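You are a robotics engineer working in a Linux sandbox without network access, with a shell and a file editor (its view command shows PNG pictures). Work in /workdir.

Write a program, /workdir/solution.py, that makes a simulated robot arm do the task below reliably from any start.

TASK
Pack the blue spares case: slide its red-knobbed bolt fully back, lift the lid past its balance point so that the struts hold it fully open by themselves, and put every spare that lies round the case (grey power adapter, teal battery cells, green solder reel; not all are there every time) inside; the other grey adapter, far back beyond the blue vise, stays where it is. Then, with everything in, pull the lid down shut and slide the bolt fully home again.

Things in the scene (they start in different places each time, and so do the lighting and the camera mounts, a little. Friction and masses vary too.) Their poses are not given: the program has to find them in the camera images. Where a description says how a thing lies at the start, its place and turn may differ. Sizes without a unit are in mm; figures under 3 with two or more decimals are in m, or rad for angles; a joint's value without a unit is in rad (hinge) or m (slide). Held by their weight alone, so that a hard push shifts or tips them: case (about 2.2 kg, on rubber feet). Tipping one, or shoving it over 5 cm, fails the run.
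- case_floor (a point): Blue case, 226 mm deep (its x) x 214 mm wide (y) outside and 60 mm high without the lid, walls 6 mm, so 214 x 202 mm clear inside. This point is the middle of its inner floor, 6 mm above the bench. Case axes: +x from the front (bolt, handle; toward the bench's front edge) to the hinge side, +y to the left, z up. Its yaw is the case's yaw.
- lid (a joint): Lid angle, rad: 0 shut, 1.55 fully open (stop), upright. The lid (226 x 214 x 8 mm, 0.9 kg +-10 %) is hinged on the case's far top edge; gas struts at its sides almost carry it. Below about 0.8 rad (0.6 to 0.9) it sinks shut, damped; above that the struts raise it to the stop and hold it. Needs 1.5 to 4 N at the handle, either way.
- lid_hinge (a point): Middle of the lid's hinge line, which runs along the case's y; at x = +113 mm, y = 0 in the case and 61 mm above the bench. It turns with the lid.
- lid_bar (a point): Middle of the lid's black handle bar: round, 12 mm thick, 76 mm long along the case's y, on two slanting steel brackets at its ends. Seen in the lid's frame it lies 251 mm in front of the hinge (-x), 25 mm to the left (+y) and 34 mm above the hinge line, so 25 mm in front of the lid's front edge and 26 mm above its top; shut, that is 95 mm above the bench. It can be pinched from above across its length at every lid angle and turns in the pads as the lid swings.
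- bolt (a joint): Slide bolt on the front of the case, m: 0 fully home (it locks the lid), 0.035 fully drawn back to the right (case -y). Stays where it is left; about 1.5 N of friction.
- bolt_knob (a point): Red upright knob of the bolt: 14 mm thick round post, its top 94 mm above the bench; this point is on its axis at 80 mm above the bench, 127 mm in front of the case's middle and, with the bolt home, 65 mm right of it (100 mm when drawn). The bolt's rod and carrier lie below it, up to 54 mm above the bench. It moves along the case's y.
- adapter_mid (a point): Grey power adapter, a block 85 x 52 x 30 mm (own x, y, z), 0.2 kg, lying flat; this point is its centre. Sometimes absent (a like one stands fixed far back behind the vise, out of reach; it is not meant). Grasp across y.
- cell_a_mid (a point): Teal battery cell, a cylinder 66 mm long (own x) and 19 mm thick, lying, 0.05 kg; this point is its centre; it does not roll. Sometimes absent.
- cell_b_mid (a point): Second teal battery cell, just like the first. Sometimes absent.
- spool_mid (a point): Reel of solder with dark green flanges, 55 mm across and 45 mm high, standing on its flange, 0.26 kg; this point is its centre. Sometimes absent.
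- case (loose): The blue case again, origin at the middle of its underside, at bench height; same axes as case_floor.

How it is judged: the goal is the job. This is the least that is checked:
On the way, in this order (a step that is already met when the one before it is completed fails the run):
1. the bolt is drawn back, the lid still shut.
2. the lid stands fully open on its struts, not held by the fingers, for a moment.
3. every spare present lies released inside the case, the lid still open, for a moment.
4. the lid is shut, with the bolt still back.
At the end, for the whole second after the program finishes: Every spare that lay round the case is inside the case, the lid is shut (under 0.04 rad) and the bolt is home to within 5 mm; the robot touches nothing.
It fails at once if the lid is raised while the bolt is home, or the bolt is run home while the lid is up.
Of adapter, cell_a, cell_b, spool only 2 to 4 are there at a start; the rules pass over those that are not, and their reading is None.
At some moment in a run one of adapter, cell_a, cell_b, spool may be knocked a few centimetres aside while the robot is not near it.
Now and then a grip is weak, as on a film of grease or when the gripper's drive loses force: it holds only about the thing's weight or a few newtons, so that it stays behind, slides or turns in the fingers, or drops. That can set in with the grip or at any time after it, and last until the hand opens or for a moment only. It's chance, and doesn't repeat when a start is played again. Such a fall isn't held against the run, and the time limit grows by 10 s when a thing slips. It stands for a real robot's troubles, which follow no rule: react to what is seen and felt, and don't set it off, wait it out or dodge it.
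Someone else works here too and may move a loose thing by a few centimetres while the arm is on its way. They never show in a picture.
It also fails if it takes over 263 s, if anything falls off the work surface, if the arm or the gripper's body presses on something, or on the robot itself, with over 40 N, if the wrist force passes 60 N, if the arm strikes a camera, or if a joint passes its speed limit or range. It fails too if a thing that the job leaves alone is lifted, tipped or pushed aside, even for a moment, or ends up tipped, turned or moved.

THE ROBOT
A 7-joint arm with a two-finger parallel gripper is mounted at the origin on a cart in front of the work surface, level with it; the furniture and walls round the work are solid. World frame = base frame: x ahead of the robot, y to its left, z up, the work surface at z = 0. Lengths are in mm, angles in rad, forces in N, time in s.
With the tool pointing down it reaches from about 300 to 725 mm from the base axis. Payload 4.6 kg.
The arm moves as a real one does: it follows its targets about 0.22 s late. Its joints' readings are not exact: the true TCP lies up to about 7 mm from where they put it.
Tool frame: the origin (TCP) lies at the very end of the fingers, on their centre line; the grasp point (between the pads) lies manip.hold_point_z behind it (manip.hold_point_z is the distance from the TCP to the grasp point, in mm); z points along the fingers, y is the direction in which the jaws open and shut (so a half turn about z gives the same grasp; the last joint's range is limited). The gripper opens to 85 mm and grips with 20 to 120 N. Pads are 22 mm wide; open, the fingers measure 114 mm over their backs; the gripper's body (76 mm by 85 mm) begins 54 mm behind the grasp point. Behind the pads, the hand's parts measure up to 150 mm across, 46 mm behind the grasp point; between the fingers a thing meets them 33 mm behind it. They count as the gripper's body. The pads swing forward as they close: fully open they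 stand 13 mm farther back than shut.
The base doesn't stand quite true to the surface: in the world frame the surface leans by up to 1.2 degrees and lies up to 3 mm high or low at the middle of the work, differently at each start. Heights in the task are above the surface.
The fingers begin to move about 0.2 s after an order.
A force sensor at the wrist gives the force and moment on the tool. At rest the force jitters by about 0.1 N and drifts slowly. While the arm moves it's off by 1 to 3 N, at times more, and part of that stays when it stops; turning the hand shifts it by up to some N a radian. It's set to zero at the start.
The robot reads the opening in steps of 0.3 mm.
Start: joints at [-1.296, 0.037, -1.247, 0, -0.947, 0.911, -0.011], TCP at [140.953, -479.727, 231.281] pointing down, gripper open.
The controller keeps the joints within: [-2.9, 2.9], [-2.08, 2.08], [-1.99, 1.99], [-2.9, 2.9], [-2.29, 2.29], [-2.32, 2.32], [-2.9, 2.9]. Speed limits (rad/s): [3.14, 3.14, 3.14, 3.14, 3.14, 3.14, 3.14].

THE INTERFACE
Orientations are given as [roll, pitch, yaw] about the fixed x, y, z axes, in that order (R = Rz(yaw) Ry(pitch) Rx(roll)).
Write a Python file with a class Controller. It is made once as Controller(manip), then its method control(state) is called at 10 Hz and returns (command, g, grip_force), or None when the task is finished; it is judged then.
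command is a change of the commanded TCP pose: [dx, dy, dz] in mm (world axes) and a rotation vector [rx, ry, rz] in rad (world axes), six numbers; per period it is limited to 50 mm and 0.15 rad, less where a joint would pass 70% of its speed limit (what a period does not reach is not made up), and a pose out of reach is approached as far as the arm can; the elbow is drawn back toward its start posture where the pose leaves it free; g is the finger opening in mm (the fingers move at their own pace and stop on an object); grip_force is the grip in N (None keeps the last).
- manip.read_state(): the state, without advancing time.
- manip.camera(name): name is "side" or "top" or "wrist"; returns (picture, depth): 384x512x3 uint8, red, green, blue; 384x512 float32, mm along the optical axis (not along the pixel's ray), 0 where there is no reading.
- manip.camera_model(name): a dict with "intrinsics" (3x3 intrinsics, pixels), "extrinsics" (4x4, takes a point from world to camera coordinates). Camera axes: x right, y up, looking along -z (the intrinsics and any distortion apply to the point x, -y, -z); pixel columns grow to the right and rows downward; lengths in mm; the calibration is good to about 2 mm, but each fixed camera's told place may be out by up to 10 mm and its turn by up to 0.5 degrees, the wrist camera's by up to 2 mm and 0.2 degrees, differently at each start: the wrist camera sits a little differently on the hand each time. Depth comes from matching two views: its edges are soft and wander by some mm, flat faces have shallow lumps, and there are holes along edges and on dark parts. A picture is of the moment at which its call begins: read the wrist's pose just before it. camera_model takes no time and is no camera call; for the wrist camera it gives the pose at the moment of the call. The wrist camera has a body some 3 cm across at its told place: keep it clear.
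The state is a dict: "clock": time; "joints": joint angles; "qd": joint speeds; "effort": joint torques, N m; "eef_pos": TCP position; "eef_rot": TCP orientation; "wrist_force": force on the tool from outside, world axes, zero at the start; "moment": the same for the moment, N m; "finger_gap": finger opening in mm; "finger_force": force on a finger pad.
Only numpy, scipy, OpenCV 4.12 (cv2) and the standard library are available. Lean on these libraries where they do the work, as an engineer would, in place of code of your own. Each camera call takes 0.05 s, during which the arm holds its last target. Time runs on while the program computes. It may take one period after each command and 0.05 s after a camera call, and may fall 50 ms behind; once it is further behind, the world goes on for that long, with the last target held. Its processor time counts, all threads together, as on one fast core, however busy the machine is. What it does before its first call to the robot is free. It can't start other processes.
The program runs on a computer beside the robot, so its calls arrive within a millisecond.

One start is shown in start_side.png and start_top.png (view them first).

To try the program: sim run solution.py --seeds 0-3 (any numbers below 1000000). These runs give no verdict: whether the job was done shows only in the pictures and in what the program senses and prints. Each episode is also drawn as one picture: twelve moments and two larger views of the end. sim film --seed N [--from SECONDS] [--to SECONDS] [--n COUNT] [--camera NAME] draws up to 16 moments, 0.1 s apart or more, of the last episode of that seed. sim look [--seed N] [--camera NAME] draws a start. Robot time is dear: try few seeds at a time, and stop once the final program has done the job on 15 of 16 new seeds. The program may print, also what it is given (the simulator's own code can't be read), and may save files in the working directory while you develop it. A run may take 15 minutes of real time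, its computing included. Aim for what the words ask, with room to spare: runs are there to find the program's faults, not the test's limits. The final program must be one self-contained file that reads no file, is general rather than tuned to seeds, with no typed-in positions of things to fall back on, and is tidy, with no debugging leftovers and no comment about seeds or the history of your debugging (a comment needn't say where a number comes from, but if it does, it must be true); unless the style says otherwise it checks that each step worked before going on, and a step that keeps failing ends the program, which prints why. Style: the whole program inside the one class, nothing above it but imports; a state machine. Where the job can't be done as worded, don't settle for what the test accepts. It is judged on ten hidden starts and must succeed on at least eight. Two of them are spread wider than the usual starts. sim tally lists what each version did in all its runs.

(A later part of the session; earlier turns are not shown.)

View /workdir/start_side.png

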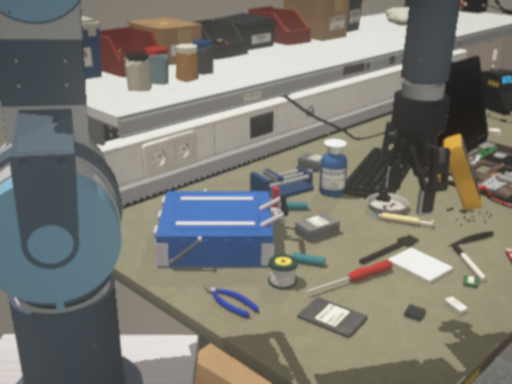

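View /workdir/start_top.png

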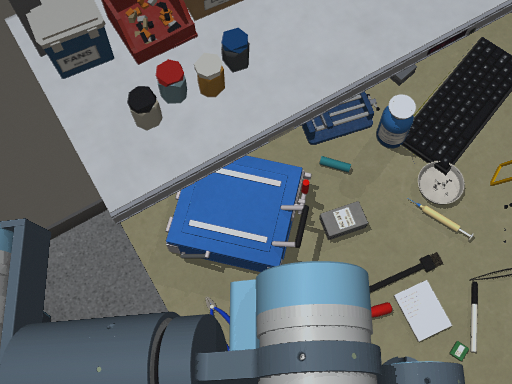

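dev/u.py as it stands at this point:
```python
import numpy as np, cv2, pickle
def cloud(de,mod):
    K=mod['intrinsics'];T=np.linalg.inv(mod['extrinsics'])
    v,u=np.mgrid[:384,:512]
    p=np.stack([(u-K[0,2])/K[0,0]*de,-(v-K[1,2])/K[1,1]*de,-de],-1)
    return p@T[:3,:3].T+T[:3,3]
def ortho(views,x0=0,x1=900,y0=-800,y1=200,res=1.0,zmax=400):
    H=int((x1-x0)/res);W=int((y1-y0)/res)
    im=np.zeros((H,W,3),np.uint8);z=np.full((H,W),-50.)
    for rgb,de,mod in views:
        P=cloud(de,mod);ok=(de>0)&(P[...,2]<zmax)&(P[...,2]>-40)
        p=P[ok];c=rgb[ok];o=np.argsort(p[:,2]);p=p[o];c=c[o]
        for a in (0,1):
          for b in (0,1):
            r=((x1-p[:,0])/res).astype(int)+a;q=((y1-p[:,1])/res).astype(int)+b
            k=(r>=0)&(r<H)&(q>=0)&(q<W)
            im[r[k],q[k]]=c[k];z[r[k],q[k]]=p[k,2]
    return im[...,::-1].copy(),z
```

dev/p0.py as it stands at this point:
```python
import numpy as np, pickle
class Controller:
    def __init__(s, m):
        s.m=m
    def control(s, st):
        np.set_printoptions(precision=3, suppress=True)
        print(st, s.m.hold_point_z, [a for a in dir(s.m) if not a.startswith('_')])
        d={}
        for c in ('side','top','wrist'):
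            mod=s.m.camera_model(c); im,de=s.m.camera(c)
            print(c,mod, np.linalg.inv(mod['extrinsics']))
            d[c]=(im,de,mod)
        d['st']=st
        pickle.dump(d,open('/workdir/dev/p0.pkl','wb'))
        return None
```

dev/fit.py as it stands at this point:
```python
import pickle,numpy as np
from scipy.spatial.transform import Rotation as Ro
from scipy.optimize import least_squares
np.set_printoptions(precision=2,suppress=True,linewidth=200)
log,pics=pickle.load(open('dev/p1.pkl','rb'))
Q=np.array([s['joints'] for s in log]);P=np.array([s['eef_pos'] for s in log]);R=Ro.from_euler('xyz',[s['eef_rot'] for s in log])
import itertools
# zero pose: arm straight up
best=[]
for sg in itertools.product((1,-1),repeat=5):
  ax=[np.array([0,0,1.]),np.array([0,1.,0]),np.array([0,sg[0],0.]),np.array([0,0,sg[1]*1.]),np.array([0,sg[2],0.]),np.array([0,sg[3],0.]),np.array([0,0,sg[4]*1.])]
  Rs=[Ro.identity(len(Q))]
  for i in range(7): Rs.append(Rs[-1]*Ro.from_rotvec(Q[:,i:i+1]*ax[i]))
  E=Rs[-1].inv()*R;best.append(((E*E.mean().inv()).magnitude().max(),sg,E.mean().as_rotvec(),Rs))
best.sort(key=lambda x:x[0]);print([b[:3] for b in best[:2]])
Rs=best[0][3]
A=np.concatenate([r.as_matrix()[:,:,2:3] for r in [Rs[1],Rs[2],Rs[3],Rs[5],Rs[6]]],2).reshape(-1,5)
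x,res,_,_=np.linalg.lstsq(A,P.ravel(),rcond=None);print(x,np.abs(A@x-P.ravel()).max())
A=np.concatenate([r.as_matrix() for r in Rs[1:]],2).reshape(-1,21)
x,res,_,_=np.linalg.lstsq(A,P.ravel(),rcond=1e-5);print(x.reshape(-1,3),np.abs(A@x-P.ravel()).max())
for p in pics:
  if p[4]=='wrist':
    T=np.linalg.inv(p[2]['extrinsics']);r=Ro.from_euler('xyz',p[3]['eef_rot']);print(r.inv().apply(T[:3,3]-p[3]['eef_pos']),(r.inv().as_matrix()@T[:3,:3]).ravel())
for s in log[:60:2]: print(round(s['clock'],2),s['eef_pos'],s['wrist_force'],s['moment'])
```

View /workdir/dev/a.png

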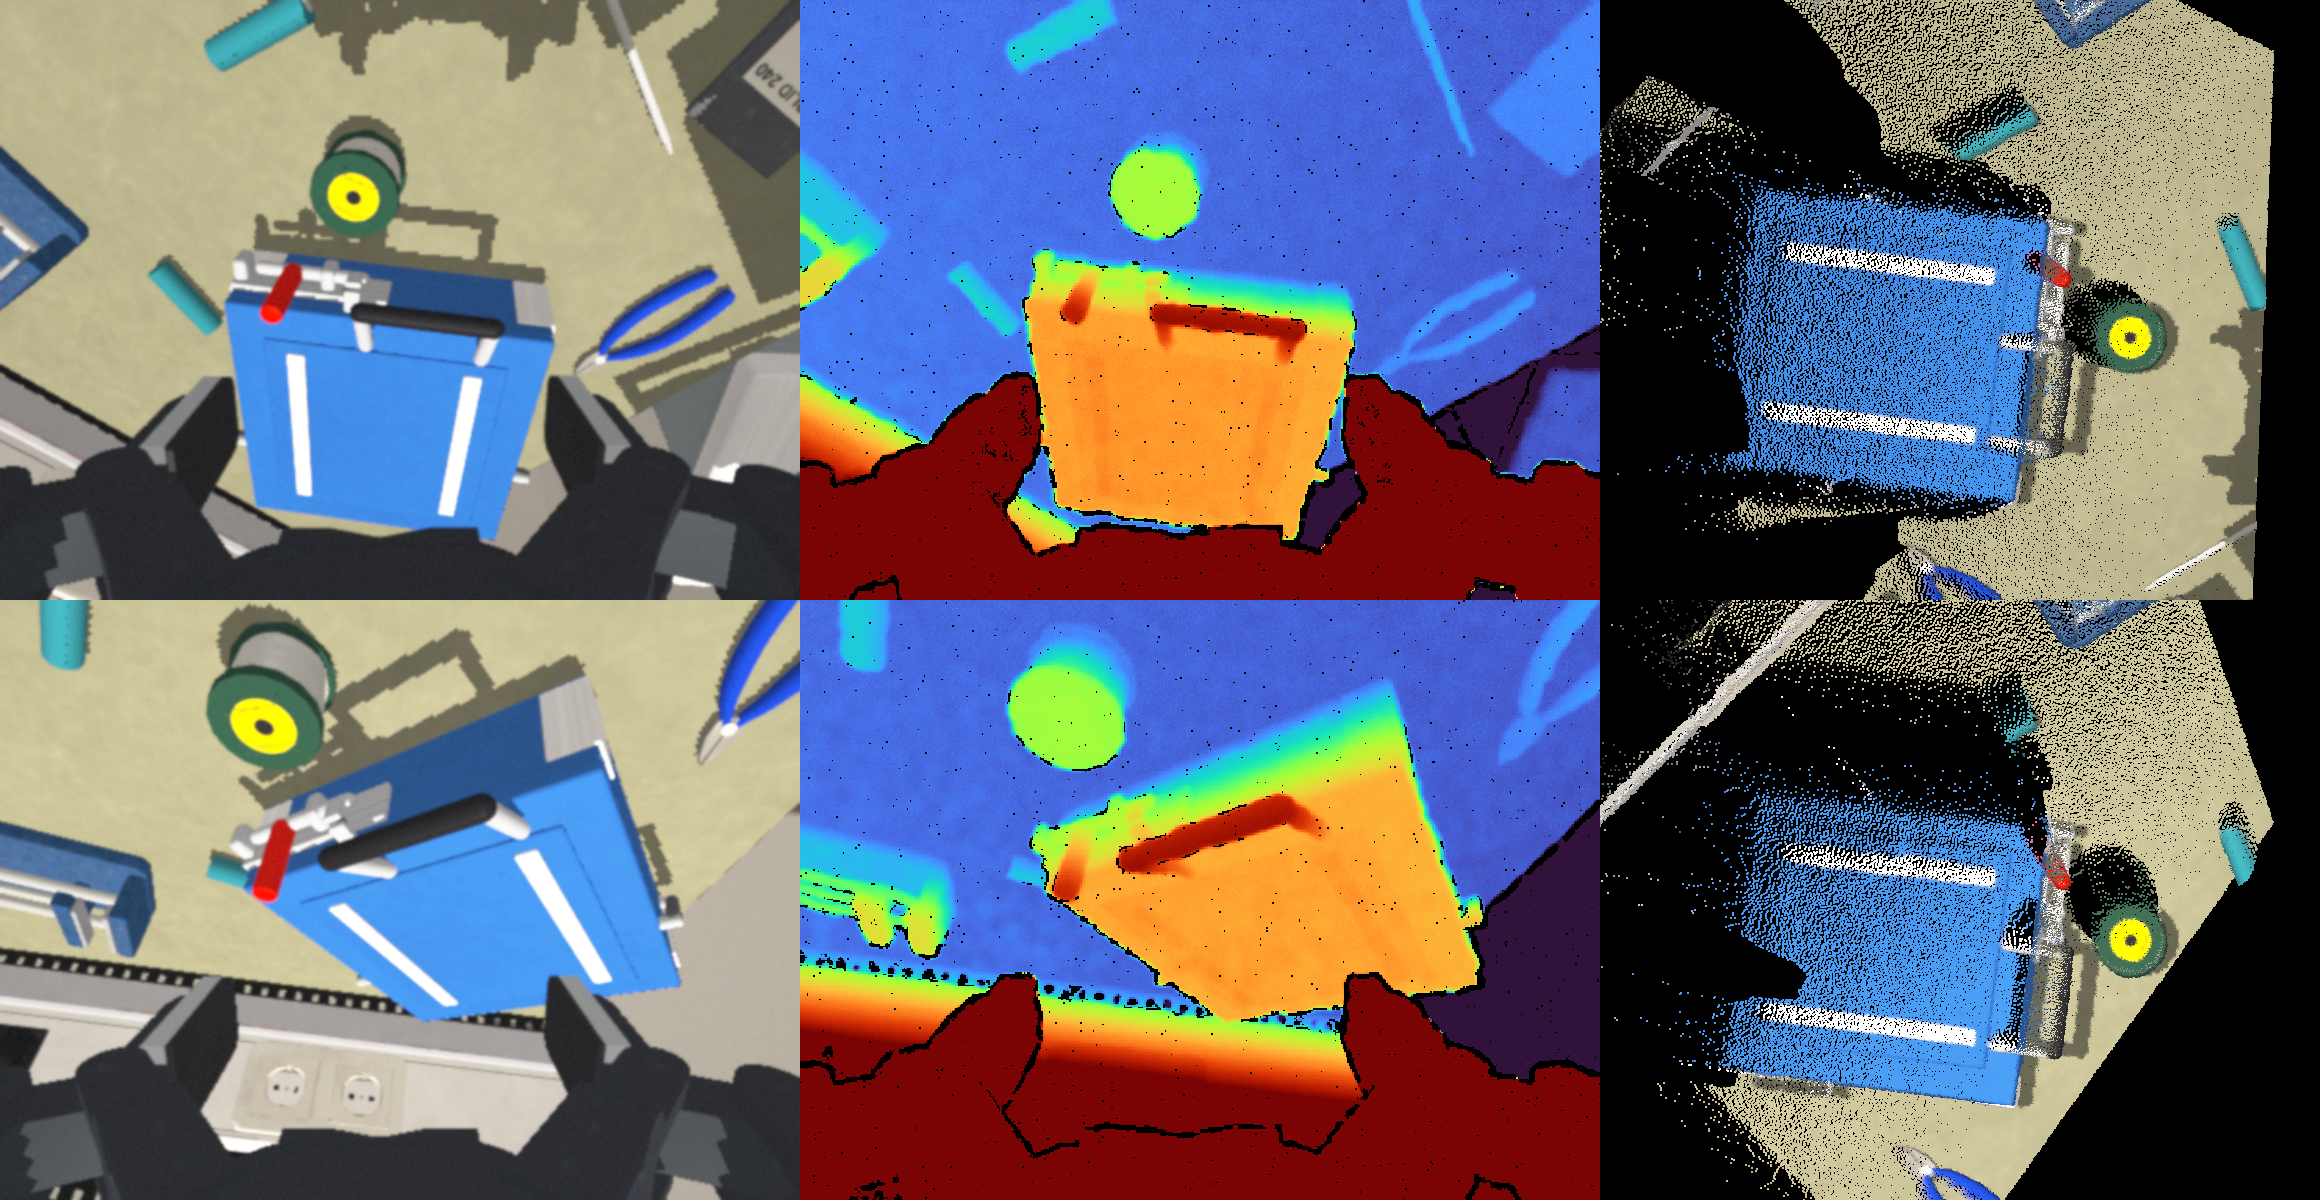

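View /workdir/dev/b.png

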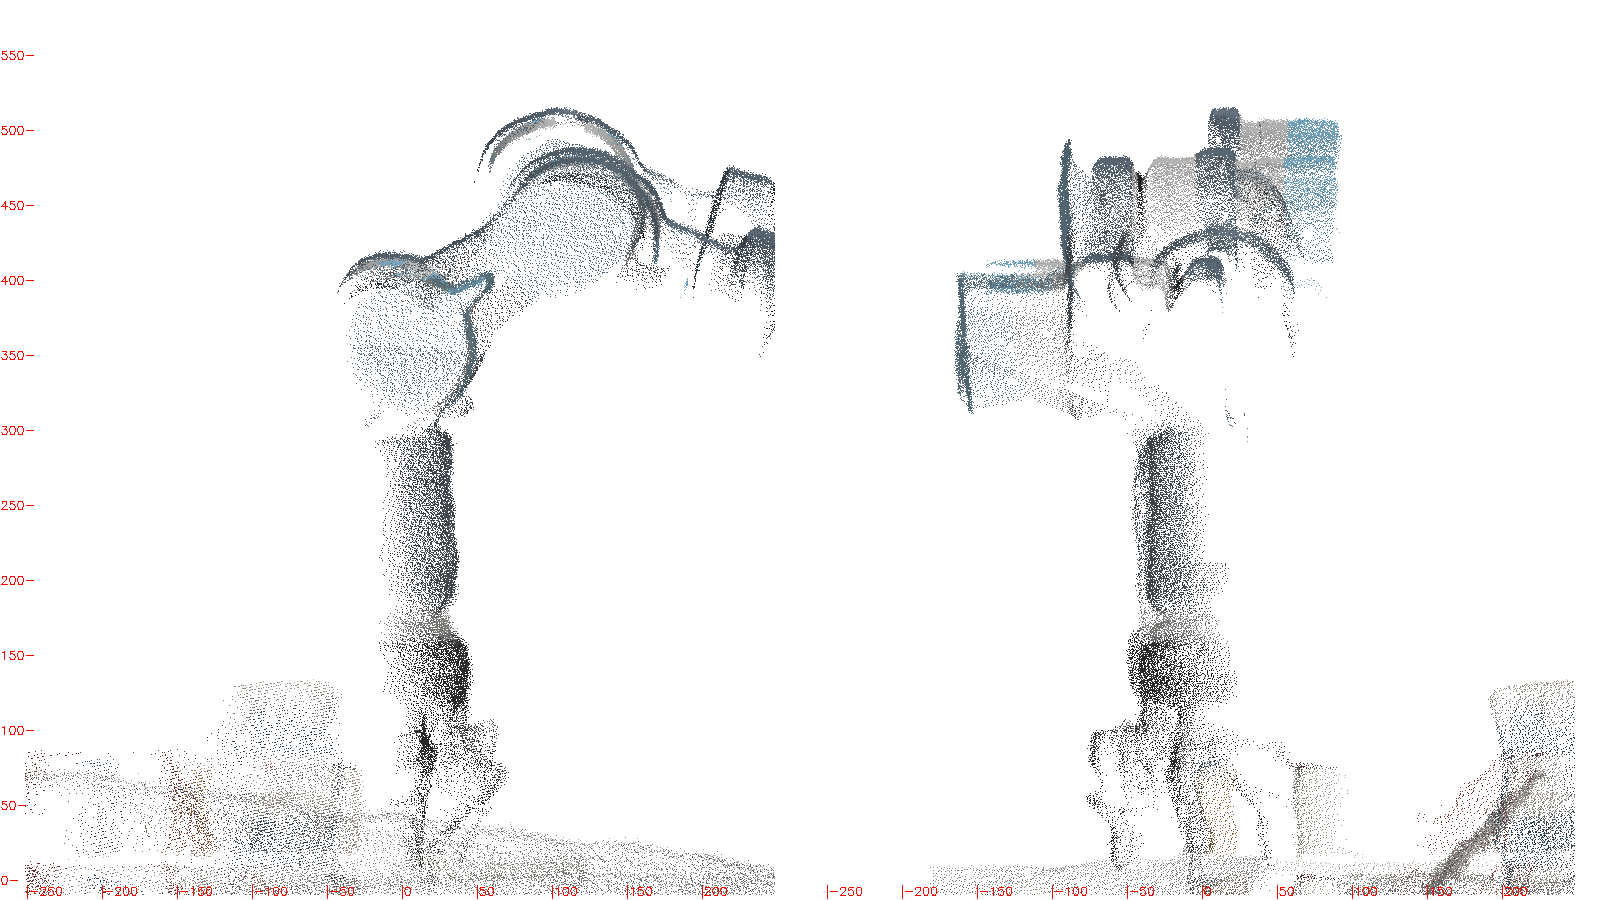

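```bash
cd /workdir; cat > solution.py <<'E'
"""Pack the spares case: draw the bolt, open the lid, load the spares, shut the lid, bolt it."""
import itertools
from collections import Counter
from types import SimpleNamespace

import cv2
import numpy as np
from scipy.optimize import least_squares
from scipy.spatial.transform import Rotation


class Controller:
    """A state machine. Each state is a generator that yields one command per period and
    returns the name of the next state.

    Lengths are in mm. Points are in the bench frame (the world frame levelled to the measured
    surface) unless they are called local, which is the case's frame. A pose is
    [x, y, z, roll, pitch, yaw] of the TCP, with roll = pitch = 0 for fingers straight down.
    """

    PERIOD = 0.1
    MAX_FAILURES = 5

    # The case, in its own frame.
    HALF = np.array([113.0, 107.0])
    WALL, FLOOR, RIM, LID_THICKNESS, LID_LENGTH = 6.0, 6.0, 60.0, 8.0, 226.0
    HINGE = np.array([113.0, 0.0, 61.0])
    BAR = np.array([-251.0, 25.0, 34.0])
    LID_OPEN = 1.55
    KNOB = np.array([-127.0, -65.0, 80.0])
    KNOB_TOP, BOLT_TOP, BOLT_TRAVEL = 94.0, 54.0, 35.0

    # The spares: size, most there can be, depth of the grasp, preferred local places.
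    SPARES = {
        "adapter": SimpleNamespace(size=(85, 52, 30), most=1, depth=23, slots=[(-48, 30)]),
        "spool": SimpleNamespace(size=(55, 55, 45), most=1, depth=36, slots=[(42, 28)]),
        "cell": SimpleNamespace(size=(66, 19, 19), most=2, depth=15, slots=[(-50, -48), (36, -48)]),
    }

    # Wrist camera views: its local position and the hand's pitch toward the case.
    CASE_VIEW = (-225, 0, 335, 0.40)
    SURVEY_VIEWS = [(-200, -150, 330, 0.30), (-350, -100, 400, 0.05),
                    (-350, 100, 400, 0.05), (-200, 150, 330, 0.30)]

    FULL_OPEN, GRIP = 85.0, 25.0
    HOVER, CARRY = 120.0, 135.0
    REACH = (300.0, 725.0)
    FAST, NEAR, CREEP = 250.0, 70.0, 15.0

    class Setback(Exception):
        """A step did not work; the text says why."""

    def __init__(self, manip):
        self.manip = manip
        self.state, self.task = "find_case", None
        self.resume = None
        self.failures = Counter()
        self.sensed = None
        self.target = None
        self.opening = self.FULL_OPEN
        self.bench_tilt, self.bench_height = Rotation.identity(), 0.0
        self.case = None
        self.lid, self.bolt = 0.0, 0.0
        self.sightings = []
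        self.packed = []
        self.expected = Counter()
        self.held = None
        self.pixels = np.mgrid[:384, :512].astype(np.float32)

    def control(self, state):
        self.sensed = state
        if self.target is None:
            self.adopt_pose()
        while self.state != "done":
            self.task = self.task or getattr(self, self.state)()
            try:
                return next(self.task), self.opening, self.GRIP
            except StopIteration as end:
                self.state = end.value
            except self.Setback as setback:
                self.state = self.after_setback(setback)
            self.task = None
        return None

    def after_setback(self, reason):
        """Choose the next state after a failed step: recover and repeat it, or give up."""
        print(f"{self.sensed['clock']:.1f} s, {self.state}: {reason}")
        self.failures[self.state] += 1
        if self.failures[self.state] >= self.MAX_FAILURES:
            print(f"Giving up: {self.state} keeps failing ({reason}).")
            return "done"
        if self.state != "recover":
            self.resume = self.state
        return "recover"

    # ------------------------------------------------------------------ states

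    def find_case(self):
        """Find the case roughly with the fixed cameras, then exactly with the wrist camera."""
        views = []
        for name in ("top", "side"):
            views.append(self.capture(name))
            yield from self.wait(0.1)
        self.case = self.rough_case(views)
        yield from self.inspect()
        return "draw_bolt"

    def draw_bolt(self):
        yield from self.slide_bolt(self.BOLT_TRAVEL)
        return "open_lid"

    def open_lid(self):
        if self.lid < self.LID_OPEN - 0.1:
            if self.bolt < self.BOLT_TRAVEL - 4:
                return "draw_bolt"
            yield from self.swing_lid(self.LID_OPEN - 0.08)
            yield from self.inspect()
        if self.lid < self.LID_OPEN - 0.1:
            raise self.Setback(f"the lid stands at {self.lid:.2f} rad, not open")
        return "survey"

    def survey(self):
        """Look all round the case for spares; with none left, count those inside."""
        self.sightings = []
        for camera in self.SURVEY_VIEWS:
            yield from self.travel(self.view_pose(*camera))
            self.note_sightings(self.find_spares(self.capture("wrist")))
        if self.sightings:
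            return "pick"
        yield from self.inspect()
        if self.sightings:
            return "pick"
        missing = self.expected - Counter(spare.kind for spare in self.packed)
        if missing or len(self.packed) < 2:
            raise self.Setback(f"{len(self.packed)} spares in the case, missing {dict(missing)}")
        return "close_lid"

    def pick(self):
        """Take the next spare, planning the grasp from a fresh look right above it."""
        if not self.sightings:
            return "survey"
        spare = self.sightings.pop(0)
        self.opening = self.FULL_OPEN
        hover = self.pose(*spare.centre, self.HOVER, yaw=self.case[2] + np.pi)
        for _ in range(3):
            yield from self.travel(hover)
            view = self.capture("wrist")
            seen = [s for s in self.find_spares(view) if s.kind == spare.kind and not s.inside]
            if not seen:
                return "pick"
            spare = min(seen, key=lambda s: np.linalg.norm(s.centre - hover[:2]))
            grasp = self.plan_grasp(spare, view)
            previous, hover = hover, self.backed_off(grasp.pose, self.HOVER)
            if np.linalg.norm(hover[:3] - previous[:3]) < 15 and abs(hover[5] - previous[5]) < 0.6:
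                break
        packed = sum(s.kind == spare.kind for s in self.packed)
        self.expected[spare.kind] = min(max(self.expected[spare.kind], packed + 1),
                                        self.SPARES[spare.kind].most)
        self.sightings = [s for s in self.sightings
                          if s.kind != spare.kind or np.linalg.norm(s.centre - spare.centre) > 25]
        self.sightings.append(spare)
        if grasp.clearance < -2:
            raise self.Setback(f"no room for the fingers at the {spare.kind}")
        self.opening = grasp.opening
        yield from self.move(hover)
        yield from self.wait_for_fingers()
        yield from self.move(self.backed_off(grasp.pose, spare.top + 6), self.NEAR * 1.5, settle=False)
        yield from self.move(grasp.pose, self.CREEP * 2, limit=8)
        yield from self.pinch(grasp.width, 9, spare.kind)
        grasp.width = self.sensed["finger_gap"]
        self.held = grasp
        yield from self.move(self.backed_off(grasp.pose, self.CARRY), self.NEAR * 1.5)
        self.check_hold()
        return "place"

    def place(self):
        """Set the held spare down on a free part of the case's floor and see that it is in."""
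        grasp = self.held
        kind = grasp.spare.kind
        before = sum(s.kind == kind for s in self.packed)
        goal = self.plan_place(grasp)
        yield from self.travel(self.backed_off(goal, self.CARRY), self.FAST * 0.7)
        self.check_hold()
        yield from self.move(self.backed_off(goal, goal[2] + 30), self.NEAR, settle=False)
        yield from self.approach(goal, self.CREEP * 1.3, 6)
        yield from self.release()
        yield from self.move(self.backed_off(goal, self.HOVER), self.NEAR * 2, settle=False)
        self.sightings = [s for s in self.sightings if s is not grasp.spare]
        yield from self.inspect()
        if sum(s.kind == kind for s in self.packed) <= before:
            raise self.Setback(f"the {kind} does not lie in the case")
        return "pick"

    def close_lid(self):
        if self.lid > 0.03:
            if self.bolt < self.BOLT_TRAVEL - 4:
                yield from self.slide_bolt(self.BOLT_TRAVEL)
            yield from self.swing_lid(0.03)
            yield from self.inspect()
        if self.lid > 0.03:
            raise self.Setback(f"the lid stands at {self.lid:.2f} rad, not shut")
        return "shoot_bolt"

    def shoot_bolt(self):
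        if self.lid > 0.03:
            return "close_lid"
        yield from self.slide_bolt(0.0)
        print(f"Packed {', '.join(s.kind for s in self.packed)}; lid shut, bolt home.")
        return "done"

    def recover(self):
        """Let go, get clear, look at the case again and go back to the step that failed."""
        yield from self.settle()
        if self.held is not None and self.sensed["finger_gap"] > 8 and self.resume == "place":
            yield from self.move(self.backed_off(self.target, self.CARRY), self.NEAR)
            return "place"
        yield from self.release()
        height = max(self.target[2] + 40, self.HOVER)
        yield from self.move(self.backed_off(self.target, height), self.NEAR, limit=25)
        if self.case is None:
            return "find_case"
        yield from self.inspect()
        return "pick" if self.resume == "place" else self.resume

    # ------------------------------------------------------------------ bolt and lid

    def slide_bolt(self, goal):
        """Pinch the knob, jaws along the slide, push it to its stop and check by sight."""
        if abs(self.bolt - goal) < 1.5:
            return
        way = np.sign(goal - self.bolt)

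        def at(bolt, z=self.KNOB_TOP - 19):
            x, y, _ = self.from_local(self.KNOB - [0, bolt, 0])
            return self.pose(x, y, z, yaw=self.case[2] + np.pi)

        self.opening = 40
        yield from self.travel(at(self.bolt, self.HOVER))
        knob = self.find_knob(self.capture("wrist"))
        shift = np.r_[knob - at(self.bolt)[:2], np.zeros(4)]
        if np.linalg.norm(shift) > 8:
            raise self.Setback("the knob is not where it was seen")
        yield from self.move(at(self.bolt) + shift, self.CREEP * 3, limit=8)
        yield from self.pinch(14, 4, "knob")
        if abs(goal - self.bolt) > 6:
            yield from self.approach(at(goal - 5 * way) + shift, self.CREEP * 1.5, 10)
        yield from self.approach(at(goal + 4 * way) + shift, self.CREEP / 3, 4)
        yield from self.release()
        yield from self.move(self.backed_off(self.target, self.HOVER), self.NEAR * 1.5, settle=False)
        yield from self.inspect()
        if abs(self.bolt - goal) > 3:
            raise self.Setback(f"the bolt stands at {self.bolt:.0f} mm, not {goal:.0f} mm")

    def bar_at(self, angle):
        return self.from_local(self.HINGE + Rotation.from_rotvec([0, angle, 0]).apply(self.BAR))

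    def swing_lid(self, goal):
        """Pinch the handle and lead it round the hinge, yielding to forces across the arc."""
        def at(angle):
            return self.pose(*(self.bar_at(angle) - [0, 0, 14]), yaw=self.case[2] - np.pi / 2)

        start = self.LID_OPEN if self.lid > self.LID_OPEN - 0.1 else self.lid
        start = 0.0 if start < 0.03 else start
        self.opening = 48
        yield from self.travel(self.backed_off(at(start), at(start)[2] + 45))
        yield from self.move(at(start), self.CREEP * 3, limit=8)
        unloaded = self.force()
        yield from self.pinch(12, 4, "handle")
        give = np.zeros(6)
        sweep = goal - start
        for share in self.profile(abs(sweep) / 0.22, 1.0):
            angle = start + share * sweep
            load = self.force() - unloaded
            if self.sensed["finger_gap"] < 6:
                raise self.Setback("the handle slipped out of the fingers")
            if np.linalg.norm(load) > 22:
                yield from self.halt()
                raise self.Setback(f"the lid resists with {np.linalg.norm(load):.0f} N")
            along = self.bar_at(angle + 0.01) - self.bar_at(angle - 0.01)
            along /= np.linalg.norm(along)
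            across = load - along * (load @ along)
            give[:3] += 0.05 * across * max(0.0, 1 - 2.5 / (np.linalg.norm(across) + 1e-6))
            yield self.step_to(at(angle) + give)
        yield from self.settle()
        yield from self.release(30)
        yield from self.move(self.backed_off(self.target, self.target[2] + 45), self.NEAR, settle=False)

    # ------------------------------------------------------------------ motion

    def pose(self, x, y, z, roll=0.0, pitch=0.0, yaw=0.0):
        """A pose whose yaw lies within half a turn of the arm's bearing, as the last joint's does."""
        bearing = np.arctan2(y, x)
        return np.array([x, y, z, roll, pitch, bearing + self.wrap(yaw - bearing)])

    @staticmethod
    def wrap(angle):
        return (angle + np.pi) % (2 * np.pi) - np.pi

    @staticmethod
    def attitude(pose):
        return Rotation.from_euler("xyz", pose[3:] + [np.pi, 0, 0])

    def backed_off(self, pose, height):
        """The pose shifted along its fingers to the given height."""
        axis = self.attitude(pose).apply([0, 0, 1])
        return pose + np.r_[axis * (height - pose[2]) / axis[2], np.zeros(3)]

    def view_pose(self, x, y, z, pitch):
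        """The pose that puts the wrist camera at a local point, looking toward the case."""
        pose = self.pose(*self.from_local([x, y, z]), pitch=pitch, yaw=self.case[2] + np.pi)
        state = self.manip.read_state()
        camera = np.linalg.inv(self.manip.camera_model("wrist")["extrinsics"])[:3, 3]
        mount = Rotation.from_euler("xyz", state["eef_rot"]).inv().apply(camera - state["eef_pos"])
        pose[:3] -= self.attitude(pose).apply(mount)
        radius = np.hypot(*pose[:2])
        pose[:2] *= np.clip(radius, self.REACH[0] + 20, self.REACH[1] - 40) / radius
        return pose

    def measured_pose(self):
        position = self.to_bench(self.sensed["eef_pos"])
        attitude = self.bench_tilt.inv() * Rotation.from_euler("xyz", self.sensed["eef_rot"])
        roll, pitch, yaw = attitude.as_euler("xyz")
        return self.pose(*position, self.wrap(roll - np.pi), pitch, yaw)

    def adopt_pose(self):
        """At rest, the commanded pose is the measured one."""
        self.target = self.measured_pose()
        self.commanded = self.sensed["eef_pos"], Rotation.from_euler("xyz", self.sensed["eef_rot"])

    def force(self):
        return self.bench_tilt.inv().apply(self.sensed["wrist_force"])

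    def step_to(self, pose):
        """The command that takes the commanded pose to the given one."""
        position = self.bench_tilt.apply(pose[:3]) + [0, 0, self.bench_height]
        attitude = self.bench_tilt * self.attitude(pose)
        command = np.r_[position - self.commanded[0], (attitude * self.commanded[1].inv()).as_rotvec()]
        self.target, self.commanded = pose, (position, attitude)
        return command

    def profile(self, cruise_time, ramp_time=0.3):
        """Shares of the way done, period by period, with a trapezoid speed profile."""
        speed = np.convolve(np.ones(int(cruise_time / self.PERIOD) + 1),
                            np.ones(round(ramp_time / self.PERIOD)))
        return np.cumsum(speed) / speed.sum()

    def wait(self, seconds):
        for _ in range(round(seconds / self.PERIOD)):
            yield np.zeros(6)

    def settle(self):
        yield from self.wait(0.3)
        for _ in range(12):
            if np.abs(self.sensed["qd"]).max() < 0.012:
                break
            yield from self.wait(0.1)

    def halt(self):
        """Take the target back to just before where the arm is now."""
        here = self.measured_pose()
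        ahead = self.target[:3] - here[:3]
        here[:3] -= 0.5 * ahead / max(np.linalg.norm(ahead), 0.5)
        yield self.step_to(here)

    def advance(self, goal, speed, limit):
        """Go straight toward a pose; stop if the force changes by the limit. True on contact."""
        start, unloaded = self.target, self.force()
        way = goal - start
        duration = max(np.linalg.norm(way[:3]) / speed, np.linalg.norm(way[3:]) / 1.0)
        for share in self.profile(duration):
            if np.linalg.norm(self.force() - unloaded) > limit:
                yield from self.halt()
                return True
            yield self.step_to(start + share * way)
        return False

    def approach(self, goal, speed, limit):
        """A slow move that may end in contact."""
        touched = yield from self.advance(goal, speed, limit)
        yield from self.wait(0.3)
        return touched

    def move(self, goal, speed=FAST, limit=15, settle=True):
        """A move through free space; contact is a setback."""
        if (yield from self.advance(goal, speed, limit)):
            raise self.Setback("the hand ran into something")
        if settle:
            yield from self.settle()
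            if np.linalg.norm(self.measured_pose()[:3] - goal[:3]) > 4:
                self.adopt_pose()
                raise self.Setback("the arm did not reach its target")

    def travel(self, goal, speed=FAST):
        """Move to a pose, turning and changing height only well in front of the hinge."""
        def in_front(pose):
            local = self.to_local(pose[:3])
            return np.r_[self.from_local([min(local[0], -20), *local[1:]]), pose[3:]]

        for waypoint in (in_front(self.target), in_front(goal)):
            if min(np.linalg.norm(waypoint - end) for end in (self.target, goal)) > 1:
                if np.linalg.norm(goal[:3] - self.target[:3]) > 25 or abs(goal[5] - self.target[5]) > 0.2:
                    yield from self.move(waypoint, speed, settle=False)
        yield from self.move(goal, speed)

    def wait_for_fingers(self):
        for count in range(20):
            gap = self.sensed["finger_gap"]
            if abs(gap - self.opening) < 1.5:
                return
            yield from self.wait(0.1)
            if count >= 4 and abs(self.sensed["finger_gap"] - gap) < 0.2:
                return

    def pinch(self, width, tolerance, name):
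        self.opening = 0.0
        yield from self.wait_for_fingers()
        yield from self.wait(0.1)
        if abs(self.sensed["finger_gap"] - width) > tolerance:
            raise self.Setback(f"the fingers closed to {self.sensed['finger_gap']:.0f} mm on the {name}")

    def release(self, margin=14):
        if self.opening == 0:
            self.opening = min(self.sensed["finger_gap"] + margin, self.FULL_OPEN)
            yield from self.wait_for_fingers()
        self.held = None

    def check_hold(self):
        if self.sensed["finger_gap"] < 8:
            raise self.Setback(f"the {self.held.spare.kind} slipped out of the fingers")

    # ------------------------------------------------------------------ planning

    @staticmethod
    def tip_setback(gap):
        """How far behind the TCP the fingertips stand at a given opening."""
        return 57 - np.sqrt(57 ** 2 - max(gap / 2 - 5, 0) ** 2)

    def hand_boxes(self, opening, width):
        """The room the hand sweeps as it comes in along its fingers and closes to a width:
        rows of (x from, x to, half width, distance behind the TCP at which the box begins)."""
        half, tip = opening / 2, self.tip_setback(width)
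        return np.array([(-11, 11, half + 9, tip), (-11, 11, half + 15, tip + 15),
                         (-14, 14, half + 24, tip + 36), (-15, 15, half + 33, tip + 45),
                         (-20, 20, 68, 76), (-38, 38, 43, 72), (0, 85, 25, 122)])

    def clearance(self, pose, boxes, obstacles):
        """Least distance from the obstacle points to the boxes; negative for an overlap."""
        x, y, z = ((obstacles - pose[:3]) @ self.attitude(pose).as_matrix()).T[:, :, None]
        gaps = np.stack([np.maximum(boxes[:, 0] - x, x - boxes[:, 1]),
                         np.abs(y) - boxes[:, 2], boxes[:, 3] + z])
        outside = np.linalg.norm(np.maximum(gaps, 0), axis=0)
        return (outside + np.minimum(gaps.max(axis=0), 0)).min(initial=100)

    def case_obstacles(self):
        """Points along the rim, the bolt and the open lid."""
        hx, hy = self.HALF
        knob_x, knob_y = self.KNOB[0], self.KNOB[1] - self.bolt
        xs, ys = np.linspace(-hx, hx, 30), np.linspace(-hy, hy, 28)
        grids = [(xs, [-hy, self.WALL - hy, hy - self.WALL, hy], [self.RIM]),
                 ([-hx, self.WALL - hx, hx - self.WALL], ys, [self.RIM]),
                 ([knob_x - 9, knob_x], np.linspace(-hy - 10, 0, 16), [self.BOLT_TOP]),
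                 ([knob_x - 7, knob_x + 7], [knob_y - 7, knob_y + 7], [70, 82, self.KNOB_TOP]),
                 ([hx - 6], ys[::3], self.HINGE[2] + np.linspace(40, self.LID_LENGTH, 4))]
        return self.from_local([point for grid in grids for point in itertools.product(*grid)])

    @staticmethod
    def thinned(points, cell=5.0):
        """The highest point in each cell of a grid on the bench."""
        points = points[np.argsort(-points[:, 2])]
        keys = np.floor(points[:, :2] / cell).astype(int) @ [4096, 1]
        return points[np.unique(keys, return_index=True)[1]]

    def plan_grasp(self, spare, view):
        """The most upright, central and deep grasp that leaves room round the hand."""
        points = view.points[view.sharp & ~self.case_pixels(view)]
        local = self.to_local(points)
        floor = np.where((np.abs(local[:, :2]) < self.HALF).all(axis=1), self.FLOOR, 0)
        offset = self.turned(points - np.r_[spare.centre, 0], -spare.yaw)[:, :2]
        own = (np.abs(offset) < np.array([spare.length, spare.width]) / 2 + 6).all(axis=1)
        others = points[~own & (points[:, 2] > floor + 6) & (points[:, 2] < self.HOVER - 10)]
        obstacles = np.vstack([self.thinned(others), self.case_obstacles()])
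        obstacles = obstacles[np.linalg.norm(obstacles[:, :2] - spare.centre, axis=1) < 150]

        across = [(turn, spare.width, spare.length, 0.0) for turn in (0, np.pi)]
        if spare.round:
            jaws = [(turn, spare.width, spare.length, 0.0) for turn in np.arange(16) * np.pi / 8]
        elif spare.length < self.FULL_OPEN - 12:
            jaws = across + [(turn, spare.length, spare.width, 3.0) for turn in (np.pi / 2, -np.pi / 2)]
        else:
            jaws = across
        leans = [(0, 0), (0, 0.25), (0, -0.25), (0, 0.45), (0, -0.45)]
        if not spare.round:
            leans += [(0.15, 0), (-0.15, 0), (0.3, 0), (-0.3, 0)]
        depth = self.SPARES[spare.kind].depth
        depths = [depth] if spare.kind == "cell" else [depth, depth * 0.6]
        options = []
        for (turn, width, length, cost), (roll, pitch), bite, margin, shift in itertools.product(
                jaws, leans, depths, (22, 12), (0, 12, -12)):
            if shift and (spare.round or length < 60):
                continue
            yaw = spare.yaw + turn
            cost += (12 * abs(roll) + 8 * abs(pitch) + 0.25 * (depth - bite) + 0.3 * (22 - margin)
                     + 0.2 * abs(shift) + 0.5 * abs(self.wrap(yaw - self.case[2] - np.pi)))
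            options.append((cost, yaw, roll, pitch, width, length, bite, margin, shift))

        best = None
        for cost, yaw, roll, pitch, width, length, bite, margin, shift in sorted(options):
            if best is not None and best.score >= 10 - cost:
                break
            centre = spare.centre + shift * np.array([np.cos(yaw), np.sin(yaw)])
            pose = self.pose(*centre, spare.top - bite / 2, roll, pitch, yaw)
            if not self.within_wrist_range(pose):
                continue
            opening = min(width + margin, self.FULL_OPEN)
            corner = 11 * abs(np.sin(pitch)) + (opening / 2 + 7) * abs(np.sin(roll))
            tip = max(spare.top - bite, spare.floor + 3.5 + corner)
            pose = self.backed_off(pose, tip - self.tip_setback(width) * np.cos(pitch))
            room = self.clearance(pose, self.hand_boxes(opening, width), obstacles)
            score = min(room, 10) - cost - 3 * max(3 - room, 0) - 2 * max(tip - spare.top + 12, 0)
            if best is None or score > best.score:
                best = SimpleNamespace(score=score, clearance=room, pose=pose, opening=opening,
                                       width=width, length=length, shift=shift, spare=spare)
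        return best

    def within_wrist_range(self, pose):
        return abs(pose[5] - np.arctan2(pose[1], pose[0])) < 2.5

    def plan_place(self, grasp):
        """The pose nearest to one of the spare's slots that leaves room for it and the hand."""
        spare, pitch = grasp.spare, grasp.pose[4]
        hand = self.hand_boxes(min(grasp.width + 14, self.FULL_OPEN), grasp.width)
        body = np.array([(-grasp.length / 2, grasp.length / 2, grasp.width / 2, -100)])
        obstacles = np.vstack([self.case_obstacles()] + [self.thinned(s.points) for s in self.packed])
        height = self.FLOOR + 1 + grasp.pose[2] - max(spare.floor, spare.top - spare.height)
        lead = (grasp.pose[:2] - spare.centre) @ [np.cos(grasp.pose[5]), np.sin(grasp.pose[5])]
        slots = np.array(self.SPARES[spare.kind].slots)
        lengthwise = grasp.length < grasp.width - 15
        options = []
        for x, y, quarter in itertools.product(range(-80, 61, 8), range(-72, 73, 8), range(4)):
            cost = (0.04 * np.linalg.norm(slots - (x, y), axis=1).min() + 3 * (quarter % 2 != lengthwise)
                    + 0.3 * abs(self.wrap(self.case[2] + quarter * np.pi / 2 - grasp.pose[5])))
            options.append((cost, x, y, quarter))
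        best_score, best_room, best = -np.inf, 0, None
        for cost, x, y, quarter in sorted(options):
            if best_score >= 12 - cost:
                break
            yaw = self.case[2] + quarter * np.pi / 2
            level = self.pose(*self.from_local([x, y, height]), yaw=yaw)
            pose = level + [lead * np.cos(yaw), lead * np.sin(yaw), 0, 0, pitch, 0]
            if not self.within_wrist_range(pose):
                continue
            room = min(self.clearance(pose, hand, obstacles), self.clearance(level, body, obstacles))
            score = min(room, 12) - cost - 3 * max(4 - room, 0)
            if score > best_score:
                best_score, best_room, best = score, room, pose
        if best_room < 0:
            raise self.Setback(f"no free place in the case for the {spare.kind}")
        return best

    # ------------------------------------------------------------------ frames

    @staticmethod
    def turned(points, yaw):
        c, s = np.cos(yaw), np.sin(yaw)
        return np.asarray(points) @ np.array([[c, s, 0], [-s, c, 0], [0, 0, 1]])

    def to_bench(self, points):
        return (points - [0, 0, self.bench_height]) @ self.bench_tilt.as_matrix()

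    def to_local(self, points, case=None):
        x, y, yaw = self.case if case is None else case
        return self.turned(points - np.array([x, y, 0]), -yaw)

    def from_local(self, points):
        return self.turned(points, self.case[2]) + [*self.case[:2], 0]

    # ------------------------------------------------------------------ vision

    def capture(self, name):
        """One picture as bench points with colour classes. Wrist pictures also level the bench."""
        model = self.manip.camera_model(name)
        picture, depth = self.manip.camera(name)
        return self.interpret(picture, depth, model, level=name == "wrist")

    def interpret(self, picture, depth, model, level):
        (fx, _, cx), (_, fy, cy), _ = model["intrinsics"]
        camera = np.linalg.inv(model["extrinsics"])
        rows, columns = self.pixels
        depth = cv2.medianBlur(depth, 3)
        rays = np.dstack([(columns - cx) / fx, (cy - rows) / fy, -np.ones_like(rows)])
        world = (rays * depth[..., None]) @ camera[:3, :3].T + camera[:3, 3]
        valid = depth > 0
        sharp = valid & (cv2.morphologyEx(depth, cv2.MORPH_GRADIENT, np.ones((3, 3))) < 0.03 * depth)
        if level:
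            self.level_bench(world[::4, ::4][sharp[::4, ::4]])
        hue, saturation, value = cv2.split(cv2.cvtColor(picture, cv2.COLOR_RGB2HSV))

        def colour(low, high, least):
            return valid & ((hue.astype(int) - low) % 180 <= high - low) & (saturation > least) & (value > 20)

        return SimpleNamespace(points=self.to_bench(world), eye=self.to_bench(camera[:3, 3]),
                               valid=valid, sharp=sharp, blue=colour(100, 122, 110),
                               teal=colour(83, 98, 90), green=colour(52, 82, 60),
                               yellow=colour(20, 35, 150), red=colour(170, 188, 140))

    def level_bench(self, world):
        """Fit the bench plane to the world points that lie near the present estimate of it."""
        height = self.to_bench(world)[:, 2]
        near = np.abs(height) < 16
        if near.sum() < 1000:
            return
        world, height = world[near], height[near]
        basis = np.c_[world[:, :2], np.ones(len(world))]
        error = height - np.median(height)
        for band in (6, 3, 2, 1.5):
            keep = np.abs(error) < band
            plane = np.linalg.lstsq(basis[keep], world[keep, 2], rcond=None)[0]
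            error = world[:, 2] - basis @ plane
        if np.hypot(*plane[:2]) < 0.05:
            self.bench_tilt = Rotation.from_rotvec([plane[1], -plane[0], 0])
            self.bench_height = plane[2]

    @staticmethod
    def clusters(points, join, least_width=0, cell=2.0):
        """Group points by their footprints on the bench, largest first. Gaps narrower than
        join are bridged and parts thinner than least_width are dropped."""
        if len(points) < 20:
            return []
        pad = int(join / cell) + 2
        index = ((points[:, :2] - points[:, :2].min(axis=0)) / cell).astype(int) + pad
        grid = np.zeros(index.max(axis=0) + pad + 1, np.uint8)
        grid[tuple(index.T)] = 1
        for operation, size in ((cv2.MORPH_CLOSE, join), (cv2.MORPH_OPEN, least_width)):
            kernel = cv2.getStructuringElement(cv2.MORPH_ELLIPSE, (int(size / cell) | 1,) * 2)
            grid = cv2.morphologyEx(grid, operation, kernel)
        count, labels, stats, _ = cv2.connectedComponentsWithStats(grid)
        label = labels[tuple(index.T)]
        groups = [(stats[i, cv2.CC_STAT_AREA] * cell ** 2, points[label == i]) for i in range(1, count)]
        return sorted((g for g in groups if len(g[1]) >= 20), key=lambda g: -g[0])

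    @staticmethod
    def rectangle(points):
        """Centre, length, width and direction of the smallest rectangle round a footprint."""
        centre, (length, width), degrees = cv2.minAreaRect(points[:, :2].astype(np.float32))
        if length < width:
            length, width, degrees = width, length, degrees + 90
        return np.array(centre), length, width, np.radians(degrees)

    def rough_case(self, views):
        """The case's pose from its blue lid; the red knob tells which side is the front."""
        def within(colour, low, high):
            points = np.vstack([view.points[getattr(view, colour)] for view in views])
            return points[(points[:, 2] > low) & (points[:, 2] < high)
                          & (np.hypot(*points[:, :2].T) < self.REACH[1] + 100)]

        lids = self.clusters(within("blue", 48, 92), join=24, least_width=40, cell=4.0)
        knobs = within("red", 35, 115)
        if not lids or lids[0][0] < 2 * self.HALF.prod() or len(knobs) == 0:
            raise self.Setback("the fixed cameras do not see the case and its knob")
        centre, _, _, yaw = self.rectangle(lids[0][1])
        guesses = [np.r_[centre, self.wrap(yaw + quarter * np.pi / 2)] for quarter in range(4)]
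        return max(guesses, key=lambda case: np.exp(
            -np.linalg.norm((self.to_local(knobs, case) - self.KNOB)[:, :2], axis=1) / 25).sum())

    def inspect(self):
        """Look at the case from the front: its pose, the lid, the bolt and what lies in it."""
        for _ in range(4):
            self.opening = self.FULL_OPEN
            yield from self.travel(self.view_pose(*self.CASE_VIEW))
            view = self.capture("wrist")
            case, lid = self.case, self.measure_lid(view)
            self.lid = lid
            if 0.03 < lid < self.LID_OPEN - 0.1:
                yield from self.wait(1.0)
                view = self.capture("wrist")
                self.lid = self.measure_lid(view)
            self.case = self.fit_case(view)
            if np.linalg.norm(self.case[:2] - case[:2]) < 20 and abs(self.lid - lid) < 0.01:
                break
        self.lid = self.measure_lid(view)
        self.bolt = self.KNOB[1] - self.to_local(np.r_[self.find_knob(view), 0])[1]
        if self.lid > 1.0:
            spares = self.find_spares(view)
            self.packed = [spare for spare in spares if spare.inside]
            self.note_sightings(spares)

    def measure_lid(self, view):
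        """The lid's angle, from the bearing of its blue face about the hinge."""
        x, y, z = (self.to_local(view.points[view.blue & view.sharp]) - self.HINGE).T
        radius = np.hypot(x, z)
        face = (np.abs(y) < 90) & (z > 3) & (radius > 45) & (radius < 215)
        if face.sum() < 300:
            raise self.Setback("the lid cannot be seen")
        bearing = np.arctan2(z, -x)[face]
        eye = self.to_local(view.eye) - self.HINGE
        if np.median(bearing) < np.arctan2(eye[2], -eye[0]):
            bearing -= np.arcsin(self.LID_THICKNESS / radius[face])
        return np.median(bearing)

    def fit_case(self, view):
        """Fit the case's pose to its visible walls and the outline of its top."""
        points = view.points[view.blue & view.sharp]
        points = points[(np.abs(self.to_local(points)[:, :2]) < self.HALF + 55).all(axis=1)]
        height = points[:, 2]
        walls = points[(height > 16) & (height < self.RIM - 8)][::3]
        top = points[(height > self.RIM - 4) & (height < self.RIM + 13)]
        top = top[::1 + len(top) // 8000] if self.lid < 0.1 else top[:0]
        if len(walls) < 100:
            raise self.Setback("the case's walls cannot be seen")
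        eye = self.to_local(view.eye)[:2]
        hollow = self.WALL if self.lid > 0.8 else 0.0
        low = np.where(eye < -self.HALF, -self.HALF, hollow - self.HALF)
        high = np.where(eye > self.HALF, self.HALF, self.HALF - hollow)

        def misfit(case):
            wall, lid = self.to_local(walls, case)[:, :2], self.to_local(top, case)[:, :2]
            return np.r_[np.maximum(low - wall, wall - high).max(axis=1),
                         3 * np.maximum((np.abs(lid) - self.HALF + 6).max(axis=1), 0)]

        case = self.case
        for scale in (15.0, 3.0):
            fit = least_squares(misfit, case, loss="cauchy", f_scale=scale, x_scale=[1, 1, 0.01], max_nfev=15)
            case = fit.x
        if np.median(np.abs(fit.fun[:len(walls)])) > 4:
            raise self.Setback("the case does not fit what is seen")
        return case

    def find_knob(self, view):
        """The knob's axis on the bench, from the red points of its top."""
        points = view.points[view.red & view.sharp]
        offset = self.to_local(points) - self.KNOB + [0, self.BOLT_TRAVEL / 2, 0]
        points = points[(np.abs(offset) < (60, 75, 24)).all(axis=1)]
        if len(points) < 30:
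            raise self.Setback("the knob cannot be seen")
        top = points[points[:, 2] > np.percentile(points[:, 2], 97) - 4]
        return np.percentile(top[:, :2], [5, 95], axis=0).mean(axis=0)

    def case_pixels(self, view):
        """Pixels that belong to the case with its lid open: walls, lid, struts and bolt."""
        x, y, z = np.moveaxis(self.to_local(view.points), -1, 0)
        edge = np.maximum(np.abs(x) - self.HALF[0], np.abs(y) - self.HALF[1])
        walls = (edge > -self.WALL - 4) & (edge < 6) & (z < self.RIM + 5)
        bolt = (np.abs(x - self.KNOB[0]) < 14) & (y > -self.HALF[1] - 14) & (y < 5) & (z > 33)
        lid = (x > self.HALF[0] - 14) & (np.abs(y) < self.HALF[1] + 20)
        return walls | bolt | lid | (view.blue & (edge < 15))

    def find_spares(self, view):
        """Spares within reach, told apart by colour, height and size."""
        points = view.points
        height = points[..., 2]
        raised = view.sharp & (height > 5) & (height < self.HOVER - 10)
        raised &= np.hypot(points[..., 0], points[..., 1]) < self.REACH[1] + 60
        spares = []
        for area, group in self.clusters(points[raised & view.teal], join=6, least_width=7):
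            if area > 200:
                spares += [self.describe("cell", part) for part in self.split_cells(area, group)]
        reel = raised & (height > 22) & (view.green | view.yellow)
        grey = raised & (height > 22) & ~(reel | view.teal | view.blue | view.red | self.case_pixels(view))
        for area, group in self.clusters(points[reel], join=44, least_width=10)[:1]:
            if area > 900 and 35 < np.percentile(group[:, 2], 90):
                spares.append(self.describe("spool", group))
                grey &= np.linalg.norm(points[..., :2] - spares[-1].centre, axis=-1) > 34
        for area, group in self.clusters(points[grey], join=6, least_width=18):
            spare = self.describe("adapter", group)
            if area > 1200 and spare.length < 110 and spare.width < 70:
                spares.append(spare)
        return [spare for spare in spares if np.hypot(*spare.centre) < self.REACH[1] + 20]

    def split_cells(self, area, points):
        """Two cells that touch show as one patch; part it between them."""
        if area < 1750:
            return [points]
        centre, length, _, yaw = self.rectangle(points)
        side = self.turned(points - np.r_[centre, 0], -yaw)[:, 0 if length > 90 else 1] > 0
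        return [points[side], points[~side]]

    def describe(self, kind, points):
        """A spare's footprint and height, and whether it lies properly in the case."""
        top = np.percentile(points[:, 2], 85 if kind == "cell" else 70)
        centre, length, width, yaw = self.rectangle(points)
        local = self.to_local(points)
        within = (np.abs(local[:, :2]) < self.HALF - 2).all(axis=1).mean()
        floor = self.FLOOR if within > 0.5 else 0.0
        size = self.SPARES[kind].size
        flat = abs(top - floor - size[2]) < 5
        if flat and length > size[0] - 12:
            length, width = size[:2]
        highest = np.percentile(points[:, 2], 97)
        return SimpleNamespace(kind=kind, centre=centre, length=length, width=width, yaw=yaw,
                               top=floor + size[2] if flat else top, floor=floor,
                               height=size[2] if flat else max(size[1:]), points=points,
                               round=kind == "spool" and flat,
                               inside=within > 0.95 and highest < self.RIM + 4)

    def note_sightings(self, spares):
        """Add the spares outside the case to the list of those to fetch."""
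        for spare in spares:
            known = any(s.kind == spare.kind and np.linalg.norm(s.centre - spare.centre) < 35
                        for s in self.sightings)
            if not spare.inside and not known:
                self.sightings.append(spare)
E
cat > dev/tail.py <<'E'

import pickle, time, os
np.set_printoptions(precision=2,suppress=True,linewidth=200)
Core=Controller
class Controller(Core):
    STOP=None
    def __init__(s,m):
        super().__init__(m); s.log=[]; s.pics=[]; s.last=None
    def say(s,*a): print('  %.1f'%s.sensed['clock'],*a)
    def control(s,st):
        try: r=super().control(st)
        except Exception:
            import traceback; print(traceback.format_exc()); r=None
        s.log.append((st,s.state,s.target.copy(),s.opening,s.measured_pose(),s.case))
        if s.state==s.STOP or st['clock']>255: r=None
        if r is None:
            tag='%d'%(abs(s.pics[0][2]['extrinsics'][0,3])*1000%100000)
            print('  tag',tag)
            pickle.dump((s.log,s.pics),open('/workdir/dev/log/%s.pkl'%tag,'wb'))
        return r
    def interpret(s,picture,depth,model,level):
        s.pics.append((picture,depth,model,dict(t=s.sensed['clock'],state=s.state,case=s.case,lid=s.lid,bolt=s.bolt,tilt=s.bench_tilt,h=s.bench_height,level=level)))
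        return super().interpret(picture,depth,model,level)
    def inspect(s):
        yield from super().inspect()
        s.say(s.state,'case',s.case,'lid %.3f bolt %.1f'%(s.lid,s.bolt),[(p.kind[0],*s.to_local(np.r_[p.centre,0])[:2].round().astype(int).tolist()) for p in s.packed],'todo',[(p.kind[0],*s.to_local(np.r_[p.centre,0])[:2].round().astype(int).tolist()) for p in s.sightings])
    def pinch(s,*a):
        if a[2] in s.SPARES:
            g=s.g; s.say('grasp',a[2],s.to_local(g.pose[:3]),g.pose[3:],'clr %.1f open %.0f w %.0f shift %d'%(g.clearance,g.opening,g.width,g.shift))
        yield from super().pinch(*a)
    def plan_grasp(s,*a):
        s.g=super().plan_grasp(*a); return s.g
E
mkdir -p dev/log; cat > dev/run.sh <<'E'
#!/bin/bash
# run.sh seeds [extra python line]
cd /workdir; cat solution.py dev/tail.py > dev/dbg.py; echo "$2" >> dev/dbg.py; sim run dev/dbg.py --seeds $1
E
chmod +x dev/run.sh
cat > dev/off.py <<'E'
import sys;sys.path.insert(0,'/workdir');sys.path.insert(0,'/workdir/dev')
from u import *
from solution import Controller
import time
np.set_printoptions(precision=2,suppress=True,linewidth=200)
def load(tag): return pickle.load(open('/workdir/dev/log/%s.pkl'%tag,'rb'))
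def restore(p):
    c=Controller(None);m=p[3];c.case=m['case'];c.lid=m['lid'];c.bolt=m['bolt'];c.bench_tilt=m['tilt'];c.bench_height=m['h']
    return c,c.interpret(*p[:3],m['level'])
def sheet(ims,n=4,f='/workdir/dev/a.png'):
    ims=list(ims)
    while len(ims)%n: ims.append(ims[0]*0)
    cv2.imwrite(f,np.vstack([np.hstack(ims[i:i+n]) for i in range(0,len(ims),n)]))
E
python3 - <<'E'
import sys;sys.path.insert(0,'dev')
from off import *
d=pickle.load(open('dev/p0.pkl','rb'));log,pics=pickle.load(open('dev/p1.pkl','rb'))
c=Controller(None)
c.case=c.rough_case([c.interpret(*d[k],False) for k in('top','side')]);print(c.case)
for i in (1,4,1,0,10):
    t=time.time();v=c.interpret(*pics[i][:3],True);t1=time.time();print('bench',c.bench_tilt.as_rotvec()*1000,c.bench_height,c.to_bench(np.array([440,-250,0.])))
    try:
      c.lid=c.measure_lid(v);c.case=c.fit_case(v);t2=time.time();print(c.lid,c.case,c.case[2]*57.3,c.to_local(np.r_[c.find_knob(v),0]),t1-t,t2-t1)
    except Exception as e: print(e)
    t=time.time()
    for s in c.find_spares(v): print('  ',s.kind,s.centre,s.yaw,s.top,c.rectangle(s.points)[1:3],c.to_local(np.r_[s.centre,0]))
    print(time.time()-t)
E
```

```text
[ 441.16 -146.51    1.44]
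bench [-0.43 -9.85  0.  ] 0.8118807259198605 [ 439.97 -250.     -5.26]
0.013894300990410557 [ 443.67 -154.11    1.42] 81.63902898604363 [-123.83  -67.19    0.  ] 0.036451101303100586 0.08992886543273926
   cell [ 500.5  -423.69] 0.3899403797045383 19.0 (65.82465362548828, 17.844350814819336) [-258.44  -95.46    0.  ]
   cell [ 599.31 -237.39] 2.055533556686973 19.0 (64.35012817382812, 13.273748397827148) [ -59.74 -166.11    0.  ]
   spool [ 447.63 -338.27] 0.5779370489529214 45.0 (51.423423767089844, 51.336551666259766) [-181.62  -30.72    0.  ]
0.05470013618469238
bench [-4.74 -6.23  0.  ] 0.04071297035869728 [ 439.99 -249.99   -3.97]
0.01311070534026456 [ 435.97 -152.11    1.47] 84.36138396506183 [-129.44  -66.32    0.  ] 0.03773164749145508 0.10470151901245117
   cell [ 508.92 -419.27] 0.375439101384407 19.0 (40.02130126953125, 17.913982391357422) [-258.69  -98.87    0.  ]
   cell [ 604.49 -255.65] 2.0370307123814295 19.0 (25.010021209716797, 11.541390419006348) [ -86.47 -177.89    0.  ]
   spool [ 444.48 -338.24] 0.5330309930995734 45.0 (51.636016845703125, 51.216270446777344) [-184.39  -26.78    0.  ]
0.06250953674316406
bench [-0.43 -9.85  0.  ] 0.8118807259198605 [ 439.97 -250.     -5.26]
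0.01385611680175683 [ 443.67 -154.11    1.42] 81.63902899500833 [-123.83  -67.19    0.  ] 0.02734541893005371 0.07725119590759277
   cell [ 500.5  -423.69] 0.3899403797045383 19.0 (65.82465362548828, 17.844350814819336) [-258.44  -95.46    0.  ]
   cell [ 599.31 -237.39] 2.055533556686973 19.0 (64.35012817382812, 13.273748397827148) [ -59.74 -166.11    0.  ]
   spool [ 447.63 -338.27] 0.5779370489529214 45.0 (51.423423767089844, 51.336551666259766) [-181.62  -30.72    0.  ]
0.035059213638305664
bench [ 1.26 -6.85  0.  ] 3.862954615391579 [ 439.96 -250.01   -6.56]
0.012874477857204407 [ 444.32 -154.9     1.41] 80.85004217473734 [-120.78  -66.71    0.  ] 0.03631782531738281 0.05487632751464844
   cell [ 500.8  -422.18] 0.39827750536557227 19.0 (66.5916748046875, 17.276653289794922) [-254.89  -98.3     0.  ]
   spool [ 447.   -337.42] 3.097694704077581 45.0 (52.23393630981445, 49.981689453125) [-179.78  -31.69    0.  ]
0.023558855056762695
bench [ 7.09 -7.44  0.  ] 6.480522692980118 [ 439.95 -250.05   -7.98]
the case's walls cannot be seen
   cell [ 502.71 -419.47] 0.43170001059849855 19.0 (63.70359802246094, 18.400779724121094) [-251.91  -99.75    0.  ]
   spool [ 449.54 -333.  ] 0.27240625907823063 45.0 (51.118446350097656, 50.14706802368164) [-175.   -33.5    0. ]
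0.03138375282287598
```

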